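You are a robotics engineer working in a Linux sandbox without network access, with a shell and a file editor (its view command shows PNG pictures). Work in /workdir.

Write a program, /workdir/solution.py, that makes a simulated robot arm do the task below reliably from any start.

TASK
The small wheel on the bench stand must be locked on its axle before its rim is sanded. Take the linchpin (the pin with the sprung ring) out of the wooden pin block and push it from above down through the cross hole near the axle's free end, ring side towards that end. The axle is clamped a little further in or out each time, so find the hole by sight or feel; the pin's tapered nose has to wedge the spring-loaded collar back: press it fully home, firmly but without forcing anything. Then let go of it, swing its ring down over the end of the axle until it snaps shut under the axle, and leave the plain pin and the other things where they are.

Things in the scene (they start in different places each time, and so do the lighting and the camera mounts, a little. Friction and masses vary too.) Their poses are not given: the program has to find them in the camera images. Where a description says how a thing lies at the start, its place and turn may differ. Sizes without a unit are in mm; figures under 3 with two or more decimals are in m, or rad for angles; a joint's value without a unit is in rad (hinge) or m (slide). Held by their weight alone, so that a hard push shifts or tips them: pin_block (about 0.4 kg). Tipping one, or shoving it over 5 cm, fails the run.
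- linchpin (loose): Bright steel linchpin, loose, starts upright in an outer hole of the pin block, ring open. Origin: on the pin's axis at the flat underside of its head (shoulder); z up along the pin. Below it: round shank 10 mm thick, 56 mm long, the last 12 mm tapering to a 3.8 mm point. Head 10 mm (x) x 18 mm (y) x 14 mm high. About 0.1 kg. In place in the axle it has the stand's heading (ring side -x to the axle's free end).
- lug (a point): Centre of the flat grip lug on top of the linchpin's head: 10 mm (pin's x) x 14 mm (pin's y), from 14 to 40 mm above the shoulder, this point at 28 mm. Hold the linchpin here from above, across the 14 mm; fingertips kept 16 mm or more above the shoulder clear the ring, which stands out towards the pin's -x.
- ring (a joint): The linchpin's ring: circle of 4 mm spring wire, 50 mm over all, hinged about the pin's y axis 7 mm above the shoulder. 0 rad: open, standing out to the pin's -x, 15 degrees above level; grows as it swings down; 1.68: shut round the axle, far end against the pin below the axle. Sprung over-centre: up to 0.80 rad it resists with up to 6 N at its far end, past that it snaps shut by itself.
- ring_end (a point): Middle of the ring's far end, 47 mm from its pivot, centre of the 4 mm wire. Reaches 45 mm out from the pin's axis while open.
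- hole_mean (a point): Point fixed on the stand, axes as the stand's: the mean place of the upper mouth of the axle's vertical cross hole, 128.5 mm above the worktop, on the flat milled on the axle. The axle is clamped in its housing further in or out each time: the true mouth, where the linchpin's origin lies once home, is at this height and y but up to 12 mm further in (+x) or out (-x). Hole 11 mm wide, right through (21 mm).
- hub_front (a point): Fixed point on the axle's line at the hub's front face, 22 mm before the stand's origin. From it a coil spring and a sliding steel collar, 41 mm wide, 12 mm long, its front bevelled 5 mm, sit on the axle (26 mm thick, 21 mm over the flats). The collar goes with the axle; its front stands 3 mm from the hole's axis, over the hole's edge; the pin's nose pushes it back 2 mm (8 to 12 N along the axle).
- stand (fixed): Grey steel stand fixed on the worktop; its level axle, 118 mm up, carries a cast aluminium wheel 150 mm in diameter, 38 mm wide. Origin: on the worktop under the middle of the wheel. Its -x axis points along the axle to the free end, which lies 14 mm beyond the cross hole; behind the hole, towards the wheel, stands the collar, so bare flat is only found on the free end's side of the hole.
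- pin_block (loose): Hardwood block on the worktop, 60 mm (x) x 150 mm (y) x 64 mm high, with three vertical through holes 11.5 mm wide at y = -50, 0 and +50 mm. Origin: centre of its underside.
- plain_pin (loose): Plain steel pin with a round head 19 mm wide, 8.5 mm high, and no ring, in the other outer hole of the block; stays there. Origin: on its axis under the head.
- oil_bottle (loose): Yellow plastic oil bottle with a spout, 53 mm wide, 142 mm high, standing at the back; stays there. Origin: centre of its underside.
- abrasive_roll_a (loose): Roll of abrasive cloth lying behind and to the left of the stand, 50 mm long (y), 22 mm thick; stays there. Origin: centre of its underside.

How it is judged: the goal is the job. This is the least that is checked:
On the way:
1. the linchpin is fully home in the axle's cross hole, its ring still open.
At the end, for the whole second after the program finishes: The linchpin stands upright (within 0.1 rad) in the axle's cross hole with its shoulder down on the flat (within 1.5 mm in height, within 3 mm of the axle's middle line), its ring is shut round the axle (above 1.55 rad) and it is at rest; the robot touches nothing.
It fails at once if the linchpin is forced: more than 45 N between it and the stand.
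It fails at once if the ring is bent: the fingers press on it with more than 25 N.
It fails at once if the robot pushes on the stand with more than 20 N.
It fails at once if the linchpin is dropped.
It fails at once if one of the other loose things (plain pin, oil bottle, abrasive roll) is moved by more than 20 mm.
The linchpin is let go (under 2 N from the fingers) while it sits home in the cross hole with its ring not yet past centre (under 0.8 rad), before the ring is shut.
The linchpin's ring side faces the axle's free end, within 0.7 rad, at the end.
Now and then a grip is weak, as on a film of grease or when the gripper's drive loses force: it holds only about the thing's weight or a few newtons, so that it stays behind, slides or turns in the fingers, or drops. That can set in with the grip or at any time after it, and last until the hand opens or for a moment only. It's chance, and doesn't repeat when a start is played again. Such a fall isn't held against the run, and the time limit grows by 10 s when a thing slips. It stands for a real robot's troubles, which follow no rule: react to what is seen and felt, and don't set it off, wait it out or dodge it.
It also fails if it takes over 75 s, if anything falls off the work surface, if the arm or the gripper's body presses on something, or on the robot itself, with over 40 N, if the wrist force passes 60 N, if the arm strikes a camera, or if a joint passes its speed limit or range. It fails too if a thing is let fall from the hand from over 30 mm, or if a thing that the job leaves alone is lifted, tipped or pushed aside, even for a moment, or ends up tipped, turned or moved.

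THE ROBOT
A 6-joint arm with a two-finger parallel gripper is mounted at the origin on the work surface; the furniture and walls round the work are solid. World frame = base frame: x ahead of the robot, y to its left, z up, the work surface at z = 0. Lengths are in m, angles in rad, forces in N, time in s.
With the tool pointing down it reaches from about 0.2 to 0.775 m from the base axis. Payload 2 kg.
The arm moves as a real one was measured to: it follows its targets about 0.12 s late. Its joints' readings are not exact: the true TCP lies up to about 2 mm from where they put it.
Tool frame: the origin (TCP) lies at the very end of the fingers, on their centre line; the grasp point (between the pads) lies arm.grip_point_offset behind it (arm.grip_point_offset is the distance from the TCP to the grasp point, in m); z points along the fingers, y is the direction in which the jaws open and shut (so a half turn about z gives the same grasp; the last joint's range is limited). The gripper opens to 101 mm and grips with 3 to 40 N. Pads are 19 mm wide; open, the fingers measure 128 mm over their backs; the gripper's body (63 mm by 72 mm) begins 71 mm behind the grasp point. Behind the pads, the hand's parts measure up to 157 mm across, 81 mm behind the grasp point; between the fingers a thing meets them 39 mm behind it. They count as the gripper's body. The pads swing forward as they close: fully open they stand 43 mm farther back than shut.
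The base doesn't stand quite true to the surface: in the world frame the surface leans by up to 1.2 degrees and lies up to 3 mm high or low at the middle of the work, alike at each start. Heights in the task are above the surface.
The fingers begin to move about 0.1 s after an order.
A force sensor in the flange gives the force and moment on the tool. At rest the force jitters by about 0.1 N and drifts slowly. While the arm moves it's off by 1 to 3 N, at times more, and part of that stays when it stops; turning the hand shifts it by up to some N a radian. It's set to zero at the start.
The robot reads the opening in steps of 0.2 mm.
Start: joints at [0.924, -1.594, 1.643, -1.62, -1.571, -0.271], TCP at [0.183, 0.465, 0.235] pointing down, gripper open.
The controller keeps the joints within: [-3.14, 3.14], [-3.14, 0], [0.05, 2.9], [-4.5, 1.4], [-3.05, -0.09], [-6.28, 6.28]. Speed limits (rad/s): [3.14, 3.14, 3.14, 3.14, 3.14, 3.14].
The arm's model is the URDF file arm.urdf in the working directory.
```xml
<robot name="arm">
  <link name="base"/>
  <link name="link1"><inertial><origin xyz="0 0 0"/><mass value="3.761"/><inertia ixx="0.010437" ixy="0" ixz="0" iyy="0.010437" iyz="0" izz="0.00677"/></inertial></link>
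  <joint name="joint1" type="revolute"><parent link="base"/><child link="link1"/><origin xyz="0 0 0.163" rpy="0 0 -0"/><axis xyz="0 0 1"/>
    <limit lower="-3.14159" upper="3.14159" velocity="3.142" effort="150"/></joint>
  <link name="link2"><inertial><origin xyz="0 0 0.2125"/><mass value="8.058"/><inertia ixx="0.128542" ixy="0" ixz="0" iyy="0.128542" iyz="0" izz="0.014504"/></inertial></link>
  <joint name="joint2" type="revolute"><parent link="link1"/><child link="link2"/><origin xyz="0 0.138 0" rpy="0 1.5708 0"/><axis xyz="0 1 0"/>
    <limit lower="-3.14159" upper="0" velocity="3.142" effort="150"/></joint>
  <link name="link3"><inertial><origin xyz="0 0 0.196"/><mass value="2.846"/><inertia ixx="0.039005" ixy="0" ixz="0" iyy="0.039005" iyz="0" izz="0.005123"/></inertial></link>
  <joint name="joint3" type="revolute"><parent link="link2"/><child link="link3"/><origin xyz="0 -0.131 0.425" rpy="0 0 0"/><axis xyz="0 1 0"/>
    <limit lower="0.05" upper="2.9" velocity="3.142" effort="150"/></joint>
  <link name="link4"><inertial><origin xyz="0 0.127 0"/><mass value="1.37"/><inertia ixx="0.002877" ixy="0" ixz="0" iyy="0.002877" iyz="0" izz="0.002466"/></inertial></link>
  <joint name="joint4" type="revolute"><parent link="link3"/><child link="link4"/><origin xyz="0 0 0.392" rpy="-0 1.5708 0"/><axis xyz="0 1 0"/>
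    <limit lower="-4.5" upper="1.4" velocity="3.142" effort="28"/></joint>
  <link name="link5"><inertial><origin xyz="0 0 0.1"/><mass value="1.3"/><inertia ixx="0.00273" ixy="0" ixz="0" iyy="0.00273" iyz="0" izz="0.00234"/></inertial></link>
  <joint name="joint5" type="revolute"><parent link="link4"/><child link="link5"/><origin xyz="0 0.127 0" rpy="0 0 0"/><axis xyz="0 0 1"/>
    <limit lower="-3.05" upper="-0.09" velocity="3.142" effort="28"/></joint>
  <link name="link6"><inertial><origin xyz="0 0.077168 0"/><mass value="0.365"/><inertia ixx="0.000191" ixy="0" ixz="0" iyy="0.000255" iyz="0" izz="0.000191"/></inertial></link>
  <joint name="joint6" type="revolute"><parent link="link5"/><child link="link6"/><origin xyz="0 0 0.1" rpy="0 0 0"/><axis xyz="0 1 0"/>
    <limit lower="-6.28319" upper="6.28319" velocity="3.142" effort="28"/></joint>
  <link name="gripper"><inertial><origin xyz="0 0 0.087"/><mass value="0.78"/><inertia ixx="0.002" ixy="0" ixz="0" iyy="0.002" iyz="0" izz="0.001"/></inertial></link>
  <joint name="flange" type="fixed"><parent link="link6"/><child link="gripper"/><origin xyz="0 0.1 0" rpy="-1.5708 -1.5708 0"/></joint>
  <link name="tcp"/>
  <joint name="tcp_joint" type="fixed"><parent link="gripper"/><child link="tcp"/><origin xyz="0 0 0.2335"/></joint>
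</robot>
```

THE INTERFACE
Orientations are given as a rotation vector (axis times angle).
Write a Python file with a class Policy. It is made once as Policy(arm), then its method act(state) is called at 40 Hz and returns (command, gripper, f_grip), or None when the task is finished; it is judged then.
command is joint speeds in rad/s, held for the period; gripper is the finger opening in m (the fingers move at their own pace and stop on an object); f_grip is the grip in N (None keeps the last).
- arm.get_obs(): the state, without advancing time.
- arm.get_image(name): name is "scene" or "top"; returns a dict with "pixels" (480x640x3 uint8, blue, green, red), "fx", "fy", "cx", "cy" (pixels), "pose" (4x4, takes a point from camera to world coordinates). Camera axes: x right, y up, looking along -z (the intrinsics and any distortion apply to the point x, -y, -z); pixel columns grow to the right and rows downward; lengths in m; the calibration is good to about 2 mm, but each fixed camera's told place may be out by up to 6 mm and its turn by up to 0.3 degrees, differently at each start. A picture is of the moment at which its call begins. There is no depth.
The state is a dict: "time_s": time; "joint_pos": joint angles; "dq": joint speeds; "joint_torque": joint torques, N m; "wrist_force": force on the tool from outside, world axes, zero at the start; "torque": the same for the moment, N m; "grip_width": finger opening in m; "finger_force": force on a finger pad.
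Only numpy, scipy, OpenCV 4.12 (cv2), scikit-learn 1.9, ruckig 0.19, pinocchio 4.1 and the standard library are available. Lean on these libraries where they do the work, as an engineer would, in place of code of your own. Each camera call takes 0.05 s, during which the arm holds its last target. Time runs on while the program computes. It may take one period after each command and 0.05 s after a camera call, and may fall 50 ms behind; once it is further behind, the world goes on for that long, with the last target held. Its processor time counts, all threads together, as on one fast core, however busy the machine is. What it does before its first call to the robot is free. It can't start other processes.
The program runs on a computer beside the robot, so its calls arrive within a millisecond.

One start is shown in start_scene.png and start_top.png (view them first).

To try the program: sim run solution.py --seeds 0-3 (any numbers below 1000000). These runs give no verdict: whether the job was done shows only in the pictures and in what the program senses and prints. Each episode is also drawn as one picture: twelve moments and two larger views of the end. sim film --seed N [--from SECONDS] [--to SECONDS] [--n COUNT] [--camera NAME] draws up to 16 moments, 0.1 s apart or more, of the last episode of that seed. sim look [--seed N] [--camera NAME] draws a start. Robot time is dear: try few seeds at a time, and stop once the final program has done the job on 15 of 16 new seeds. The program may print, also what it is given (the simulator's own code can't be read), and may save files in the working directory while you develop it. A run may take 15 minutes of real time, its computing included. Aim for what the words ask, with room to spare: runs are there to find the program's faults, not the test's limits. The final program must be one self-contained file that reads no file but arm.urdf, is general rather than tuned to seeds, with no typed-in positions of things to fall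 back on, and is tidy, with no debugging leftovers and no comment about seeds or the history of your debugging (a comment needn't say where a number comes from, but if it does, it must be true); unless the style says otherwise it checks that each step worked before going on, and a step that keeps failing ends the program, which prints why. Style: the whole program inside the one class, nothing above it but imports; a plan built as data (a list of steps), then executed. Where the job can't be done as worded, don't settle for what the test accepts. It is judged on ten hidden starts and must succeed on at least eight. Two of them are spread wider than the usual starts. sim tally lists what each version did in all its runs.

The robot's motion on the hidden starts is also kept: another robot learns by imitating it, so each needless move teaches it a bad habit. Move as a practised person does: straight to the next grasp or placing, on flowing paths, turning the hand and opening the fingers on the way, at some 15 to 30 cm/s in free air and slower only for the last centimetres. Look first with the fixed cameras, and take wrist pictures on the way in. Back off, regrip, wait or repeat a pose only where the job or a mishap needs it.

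View /workdir/start_scene.png

View /workdir/start_top.png

```bash
cd /workdir; ls -la; sim --help; nproc; python -V
```

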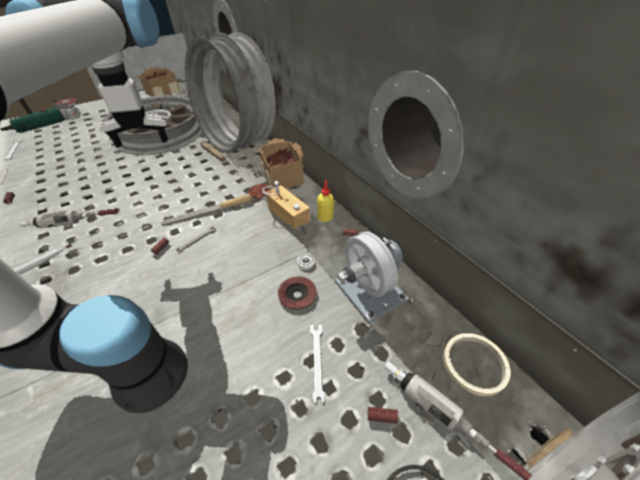

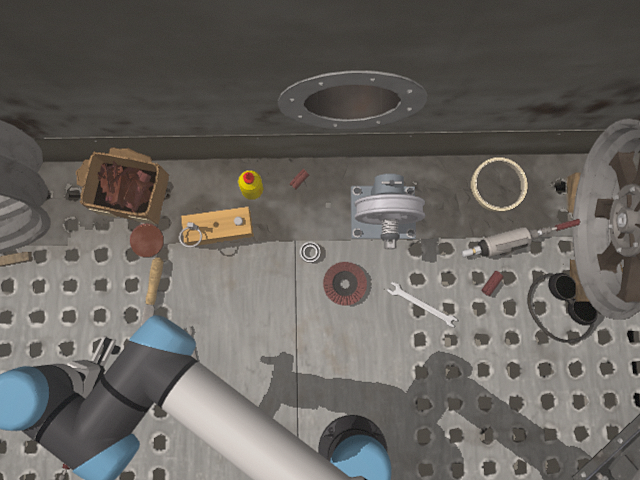

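```text
total 892
drwxr-xr-x  3 agent agent   4096 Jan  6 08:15 .
drwxr-xr-x 23 root  root    4096 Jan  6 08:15 ..
-rw-r--r--  1 agent agent   2854 Jan  1  1970 arm.urdf
drwxr-xr-x  2 agent agent   4096 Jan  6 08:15 pics
-rw-r--r--  1 agent agent 420824 Jan  1  1970 start_scene.png
-rw-r--r--  1 agent agent 471066 Jan  1  1970 start_top.png
usage: sim [-h] {run,look,film,tally} ...

positional arguments:
  {run,look,film,tally}

options:
  -h, --help            show this help message and exit
4
Python 3.13.15
```

```bash
cd /workdir; sim run --help; sim look --help; sim film --help; ls pics; mkdir -p dev; cat > dev/grab.py <<'E'
import numpy as np, pickle, time, os
class Policy:
    def __init__(s, arm):
        s.arm=arm
    def act(s, st):
        d={n:s.arm.get_image(n) for n in ('scene','top')}
        d['top2']=s.arm.get_image('top')
        d['st']=st
        k=len([f for f in os.listdir('/workdir/dev') if f.startswith('g_')])
        pickle.dump(d,open('/workdir/dev/g_%d.pkl'%k,'wb'))
        print(k,st, s.arm.grip_point_offset, [a for a in dir(s.arm) if a[0]!='_'])
        for n in ('scene','top'): print({k:v for k,v in d[n].items() if k!='pixels'})
        return None
E
sim run dev/grab.py --seeds 0; ls dev pics
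```

```text
usage: sim run [-h] [--seeds SEEDS] [--film] program

positional arguments:
  program

options:
  -h, --help     show this help message and exit
  --seeds SEEDS
  --film
usage: sim look [-h] [--seed SEED] [--camera CAMERA]

options:
  -h, --help       show this help message and exit
  --seed SEED
  --camera CAMERA
usage: sim film [-h] [--seed SEED] [--from START] [--to STOP] [--n N]
                [--camera CAMERA]

options:
  -h, --help       show this help message and exit
  --seed SEED
  --from START
  --to STOP
  --n N
  --camera CAMERA
seed 0: ran (1.45 s)
  peaks (forces smoothed over 0.04 s; joint_speed as a share of its limit): {'wrist_N': 0.02, 'joint_speed': 0.0}
  printed:
    0 {'time_s': 0.0, 'joint_pos': array([ 0.9237  , -1.5939  ,  1.6434  , -1.6203  , -1.5708  , -0.271308]), 'dq': array([ 0.00069703, -0.00049066, -0.00158722, -0.00011046, -0.00126858,
           -0.00023173]), 'joint_torque': array([-1.37301721e-01, -2.15443292e+01, -2.24920595e+01, -2.42102292e+00,
           -2.21154925e-02,  1.28397693e-02]), 'wrist_force': array([0., 0., 0.]), 'torque': array([-2.99880770e-05, -4.21941824e-04,  2.55236997e-04]), 'finger_force': 0.0, 'grip_width': 0.1008} 0.015 ['MotionError', 'get_image', 'get_obs', 'grip_point_offset']
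    {'fx': 320.94571268135513, 'fy': 320.94571268135513, 'cx': 315.66212072830575, 'cy': 238.4325578419522, 'pose': array([[ 0.86552315,  0.36263691, -0.34549116,  0.16149581],
           [-0.49971397,  0.57839103, -0.6447866 , -0.46679902],
           [-0.03399444,  0.73072449,  0.68182556,  0.67213892],
           [ 0.        ,  0.        ,  0.        ,  1.        ]])}
    {'fx': 609.7880903359592, 'fy': 609.7880903359592, 'cx': 318.21434208806147, 'cy': 237.16374554108975, 'pose': array([[ 0.00259344,  0.98666127, -0.16276615,  0.26368445],
           [-0.99997888,  0.0015887 , -0.00630274,  0.09318126],
           [-0.00596008,  0.16277905,  0.98664454,  1.39974213],
           [ 0.        ,  0.        ,  0.        ,  1.        ]])}
1 run
dev:
g_0.pkl
grab.py

pics:
```

```bash
cd /workdir; sed -i '/print/d' dev/grab.py; sed -i "s/^        return None/        print(k); return None/" dev/grab.py; for i in 1 2 3 4 5 6 7; do sim run dev/grab.py --seeds $i | tail -2|head -1; done; sim look --seed 1; sim look --seed 1 --camera foo; ls . pics dev
cat > dev/v.py <<'E'
import pickle,cv2,numpy as np,glob
def proj(c,P):
    T=c['pose'];p=(np.atleast_2d(P)-T[:3,3])@T[:3,:3]
    return np.c_[c['cx']+c['fx']*p[:,0]/-p[:,2],c['cy']+c['fy']*p[:,1]/p[:,2]]
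D=[pickle.load(open(f'/workdir/dev/g_{i}.pkl','rb')) for i in range(len(glob.glob('/workdir/dev/g_*')))]
if __name__=='__main__':
    for d in D: print(d['top']['pose'][:3,3],d['scene']['pose'][:3,3],d['top']['fx'],np.std(d['top']['pixels'].astype(float)-d['top2']['pixels']))
    cv2.imwrite('dev/a.png',np.vstack([np.hstack([cv2.resize(d['top']['pixels'][130:300,130:490],None,fx=2,fy=2,interpolation=cv2.INTER_CUBIC) for d in D[i:i+2]]) for i in range(0,8,2)]))
    cv2.imwrite('dev/b.png',np.vstack([np.hstack([cv2.resize(d['scene']['pixels'][140:340,220:460],None,fx=2,fy=2,interpolation=cv2.INTER_CUBIC) for d in D[i:i+4]]) for i in range(0,8,4)]))
E
python dev/v.py
```

View /workdir/dev/a.png

View /workdir/dev/b.png

```text
    1
    2
    3
    4
    5
    6
    7
picture: /workdir/pics/look_1.png
.:
arm.urdf
dev
pics
start_scene.png
start_top.png

dev:
g_0.pkl
g_1.pkl
g_2.pkl
g_3.pkl
g_4.pkl
g_5.pkl
g_6.pkl
g_7.pkl
grab.py

pics:
look_1.png
[0.26368445 0.09318126 1.39974213] [ 0.16149581 -0.46679902  0.67213892] 609.7880903359592 2.0073972272370737
[0.26343321 0.08252771 1.39517248] [ 0.17768328 -0.44843623  0.67486023] 609.7880903359592 2.0928567209553623
[0.24988041 0.07476681 1.4240617 ] [ 0.15688309 -0.46716941  0.6807565 ] 609.7880903359592 2.071562260978617
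[0.26509958 0.07438268 1.41888282] [ 0.16646206 -0.45552832  0.68505785] 609.7880903359592 2.0604378675004287
[0.26560255 0.0807624  1.39174243] [ 0.17301997 -0.44481272  0.69657425] 609.7880903359592 2.093353284543379
[0.24020428 0.08070071 1.42190585] [ 0.16840682 -0.43915036  0.67359029] 609.7880903359592 2.1843850676759113
[0.24798918 0.06197053 1.42260349] [ 0.17937631 -0.43913429  0.69760738] 609.7880903359592 2.221217082925616
[0.26473348 0.0914799  1.39195886] [ 0.14754736 -0.46010626  0.6692319 ] 609.7880903359592 2.333893966307073
refused: cameras: scene, top
```

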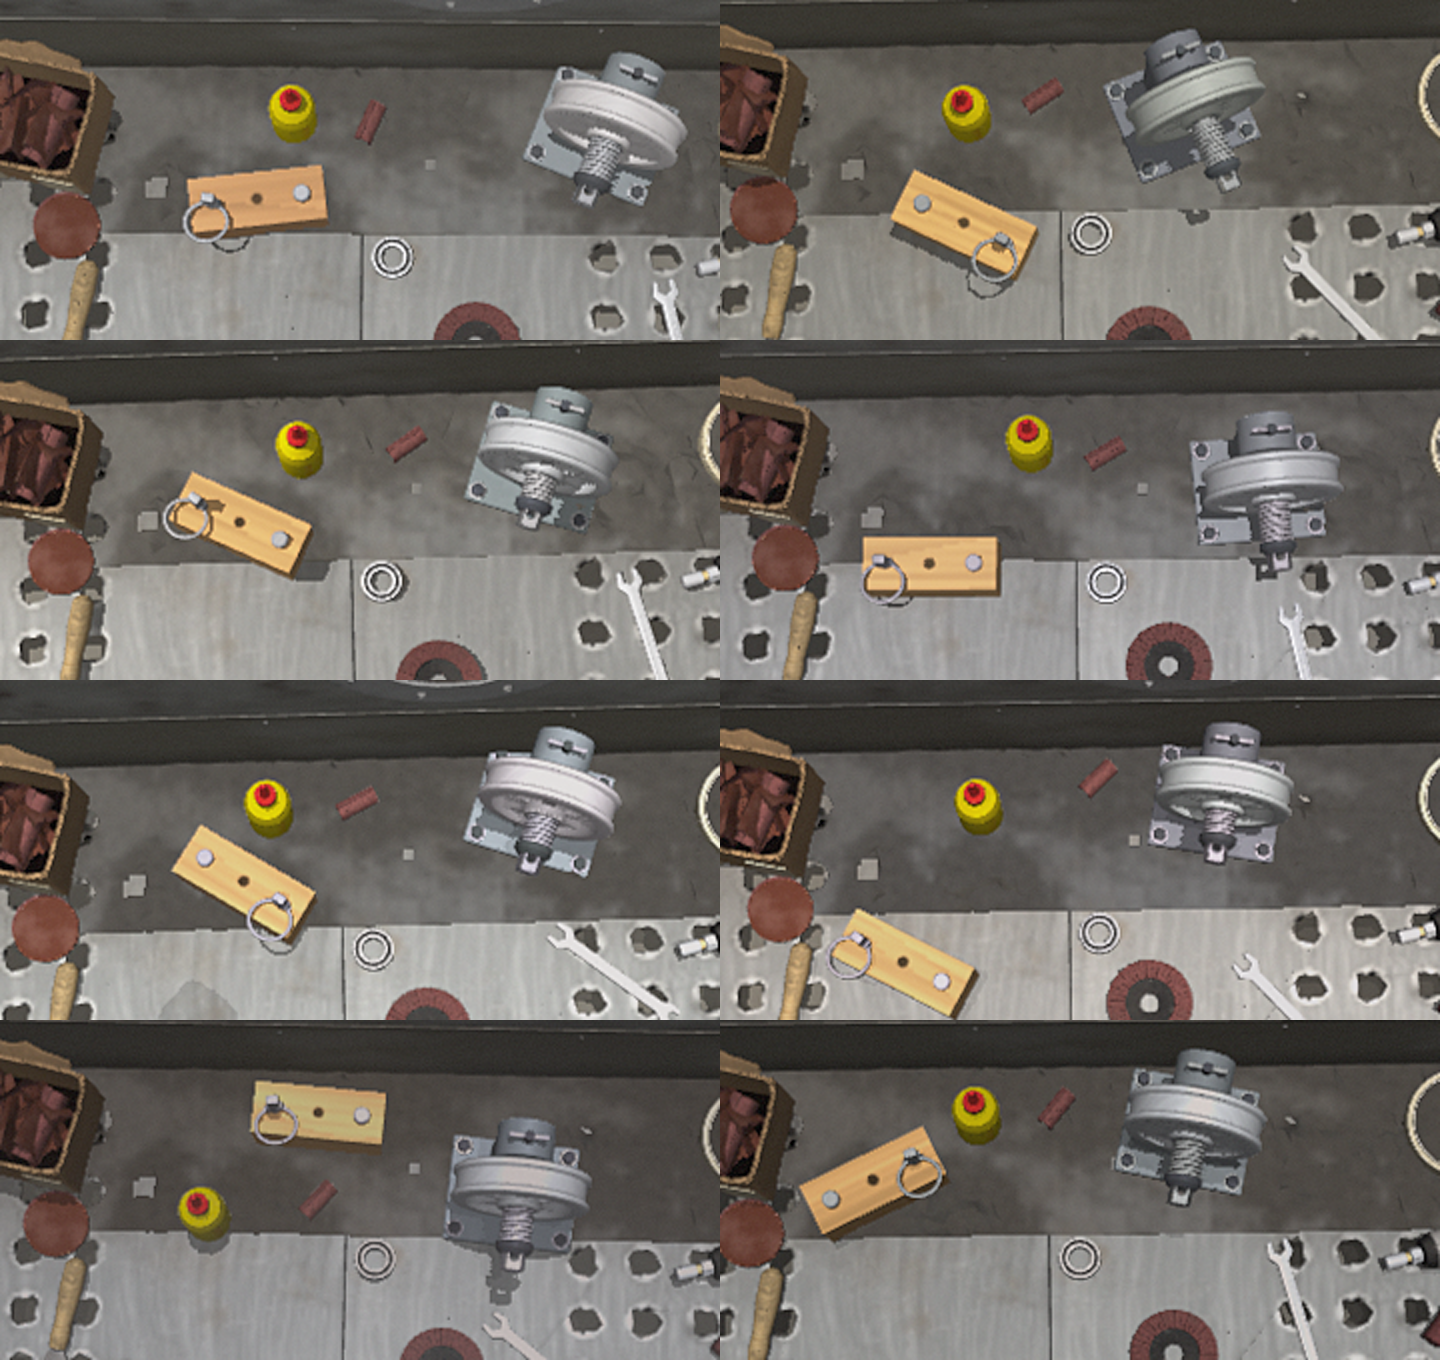

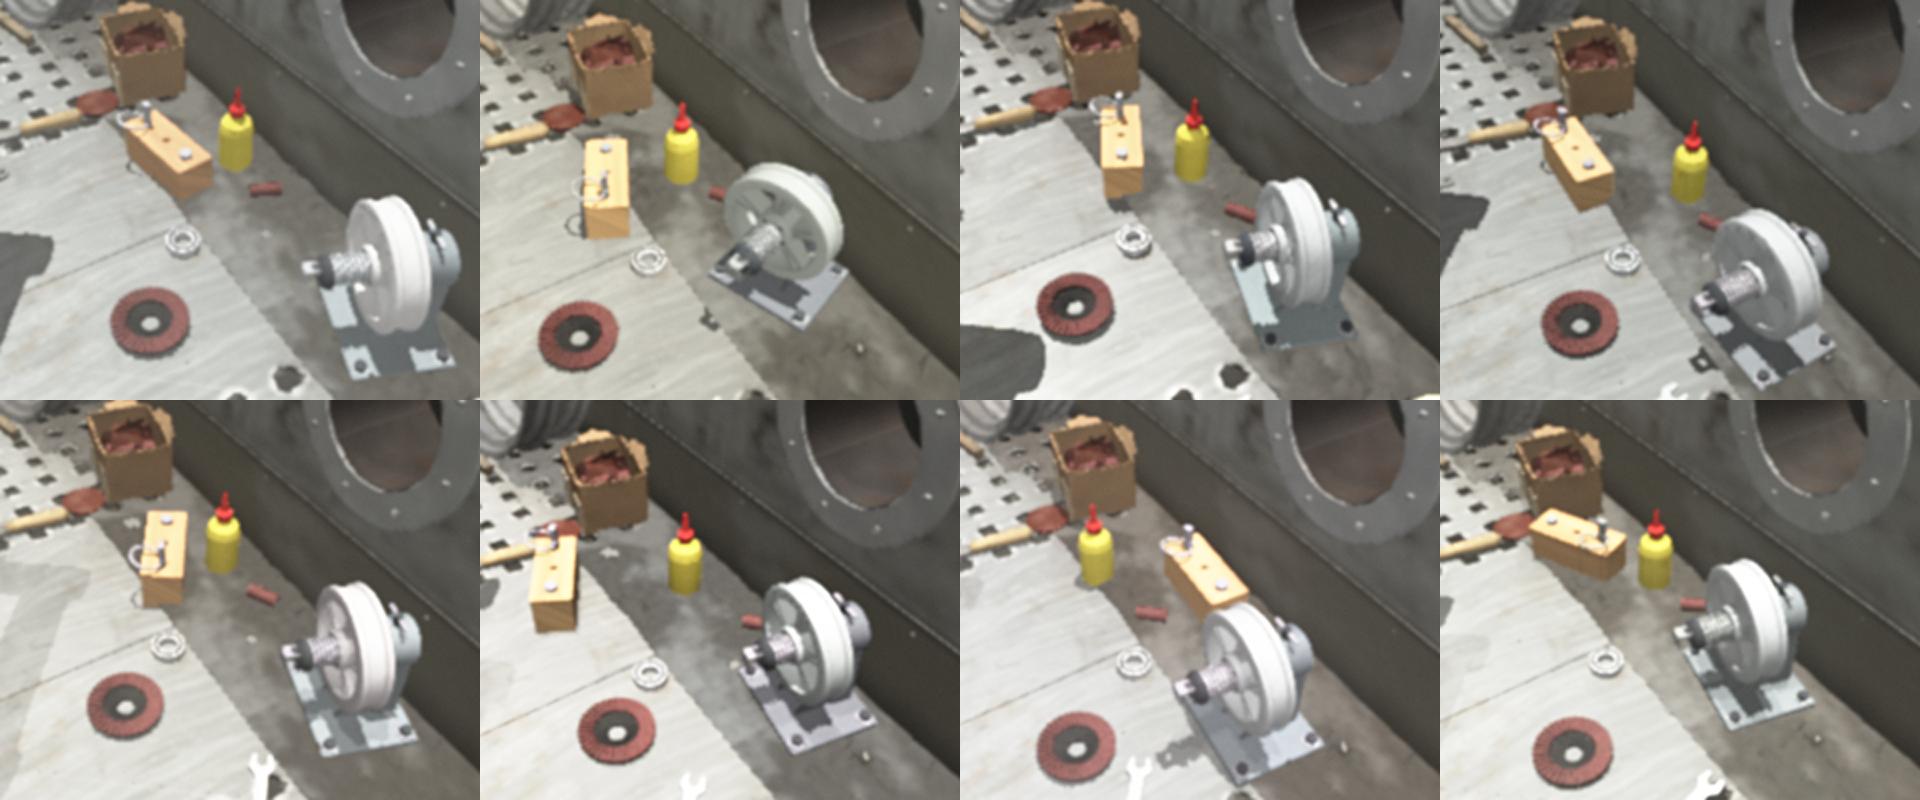

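```bash
cd /workdir; cat > dev/v2.py <<'E'
from v import *
ax=[(590,195),(510,183),(532,180),(558,225),(527,182),(495,175),(515,243),(460,176)]
ax=[(130+a/2,130+b/2) for a,b in ax]
pn=[(207,200),(280,242),(195,160),(162,222),(280,220),(140,260),(273,83),(192,138)]
pn=[(130+a/2,130+b/2) for a,b in pn]
def back(c,uv,z):
    T=c['pose'];d=T[:3,:3]@np.array([(uv[0]-c['cx'])/c['fx'],-(uv[1]-c['cy'])/c['fy'],-1]);return T[:3,3]+d*(z-T[2,3])/d[2]
def crop(im,uv,r,s,dy=0):
    u,v=int(uv[0]),int(uv[1]+dy);return cv2.resize(im[v-r:v+r,u-r:u+r],None,fx=s,fy=s,interpolation=cv2.INTER_CUBIC)
if __name__=='__main__':
  for d,a,p in zip(D,ax,pn): print(back(d['top'],a,.1285),back(d['top'],p,.104))
  t=[crop(d['top']['pixels'],a,45,5,-30) for d,a in zip(D,ax)]
  cv2.imwrite('a.png',np.vstack([np.hstack(t[:4]),np.hstack(t[4:])]))
  t=[crop(d['top']['pixels'],a,15,12,-3) for d,a in zip(D,ax)]+[crop(d['top']['pixels'],a,18,10,5) for d,a in zip(D,pn)]
  cv2.imwrite('b.png',np.vstack([np.hstack(t[i:i+4]) for i in range(0,16,4)]))
E
cd dev; python v2.py
```

View /workdir/dev/a.png

View /workdir/dev/b.png

```text
[ 0.49449158 -0.1246323   0.1285    ] [0.49282804 0.28445708 0.104     ]
[ 0.47105067 -0.05671285  0.1285    ] [0.41621994 0.18779461 0.104     ]
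[ 0.48991222 -0.07985658  0.1285    ] [0.52890149 0.28820095 0.104     ]
[ 0.44080187 -0.10496455  0.1285    ] [0.45356042 0.32283622 0.104     ]
[ 0.50554821 -0.08027701  0.1285    ] [0.47767965 0.18279407 0.104     ]
[ 0.50382156 -0.04331889  0.1285    ] [0.42242344 0.34474711 0.104     ]
[ 0.42306831 -0.06990473  0.1285    ] [0.60017453 0.19797693 0.104     ]
[ 0.49094577 -0.02150406  0.1285    ] [0.54039131 0.26367401 0.104     ]
```

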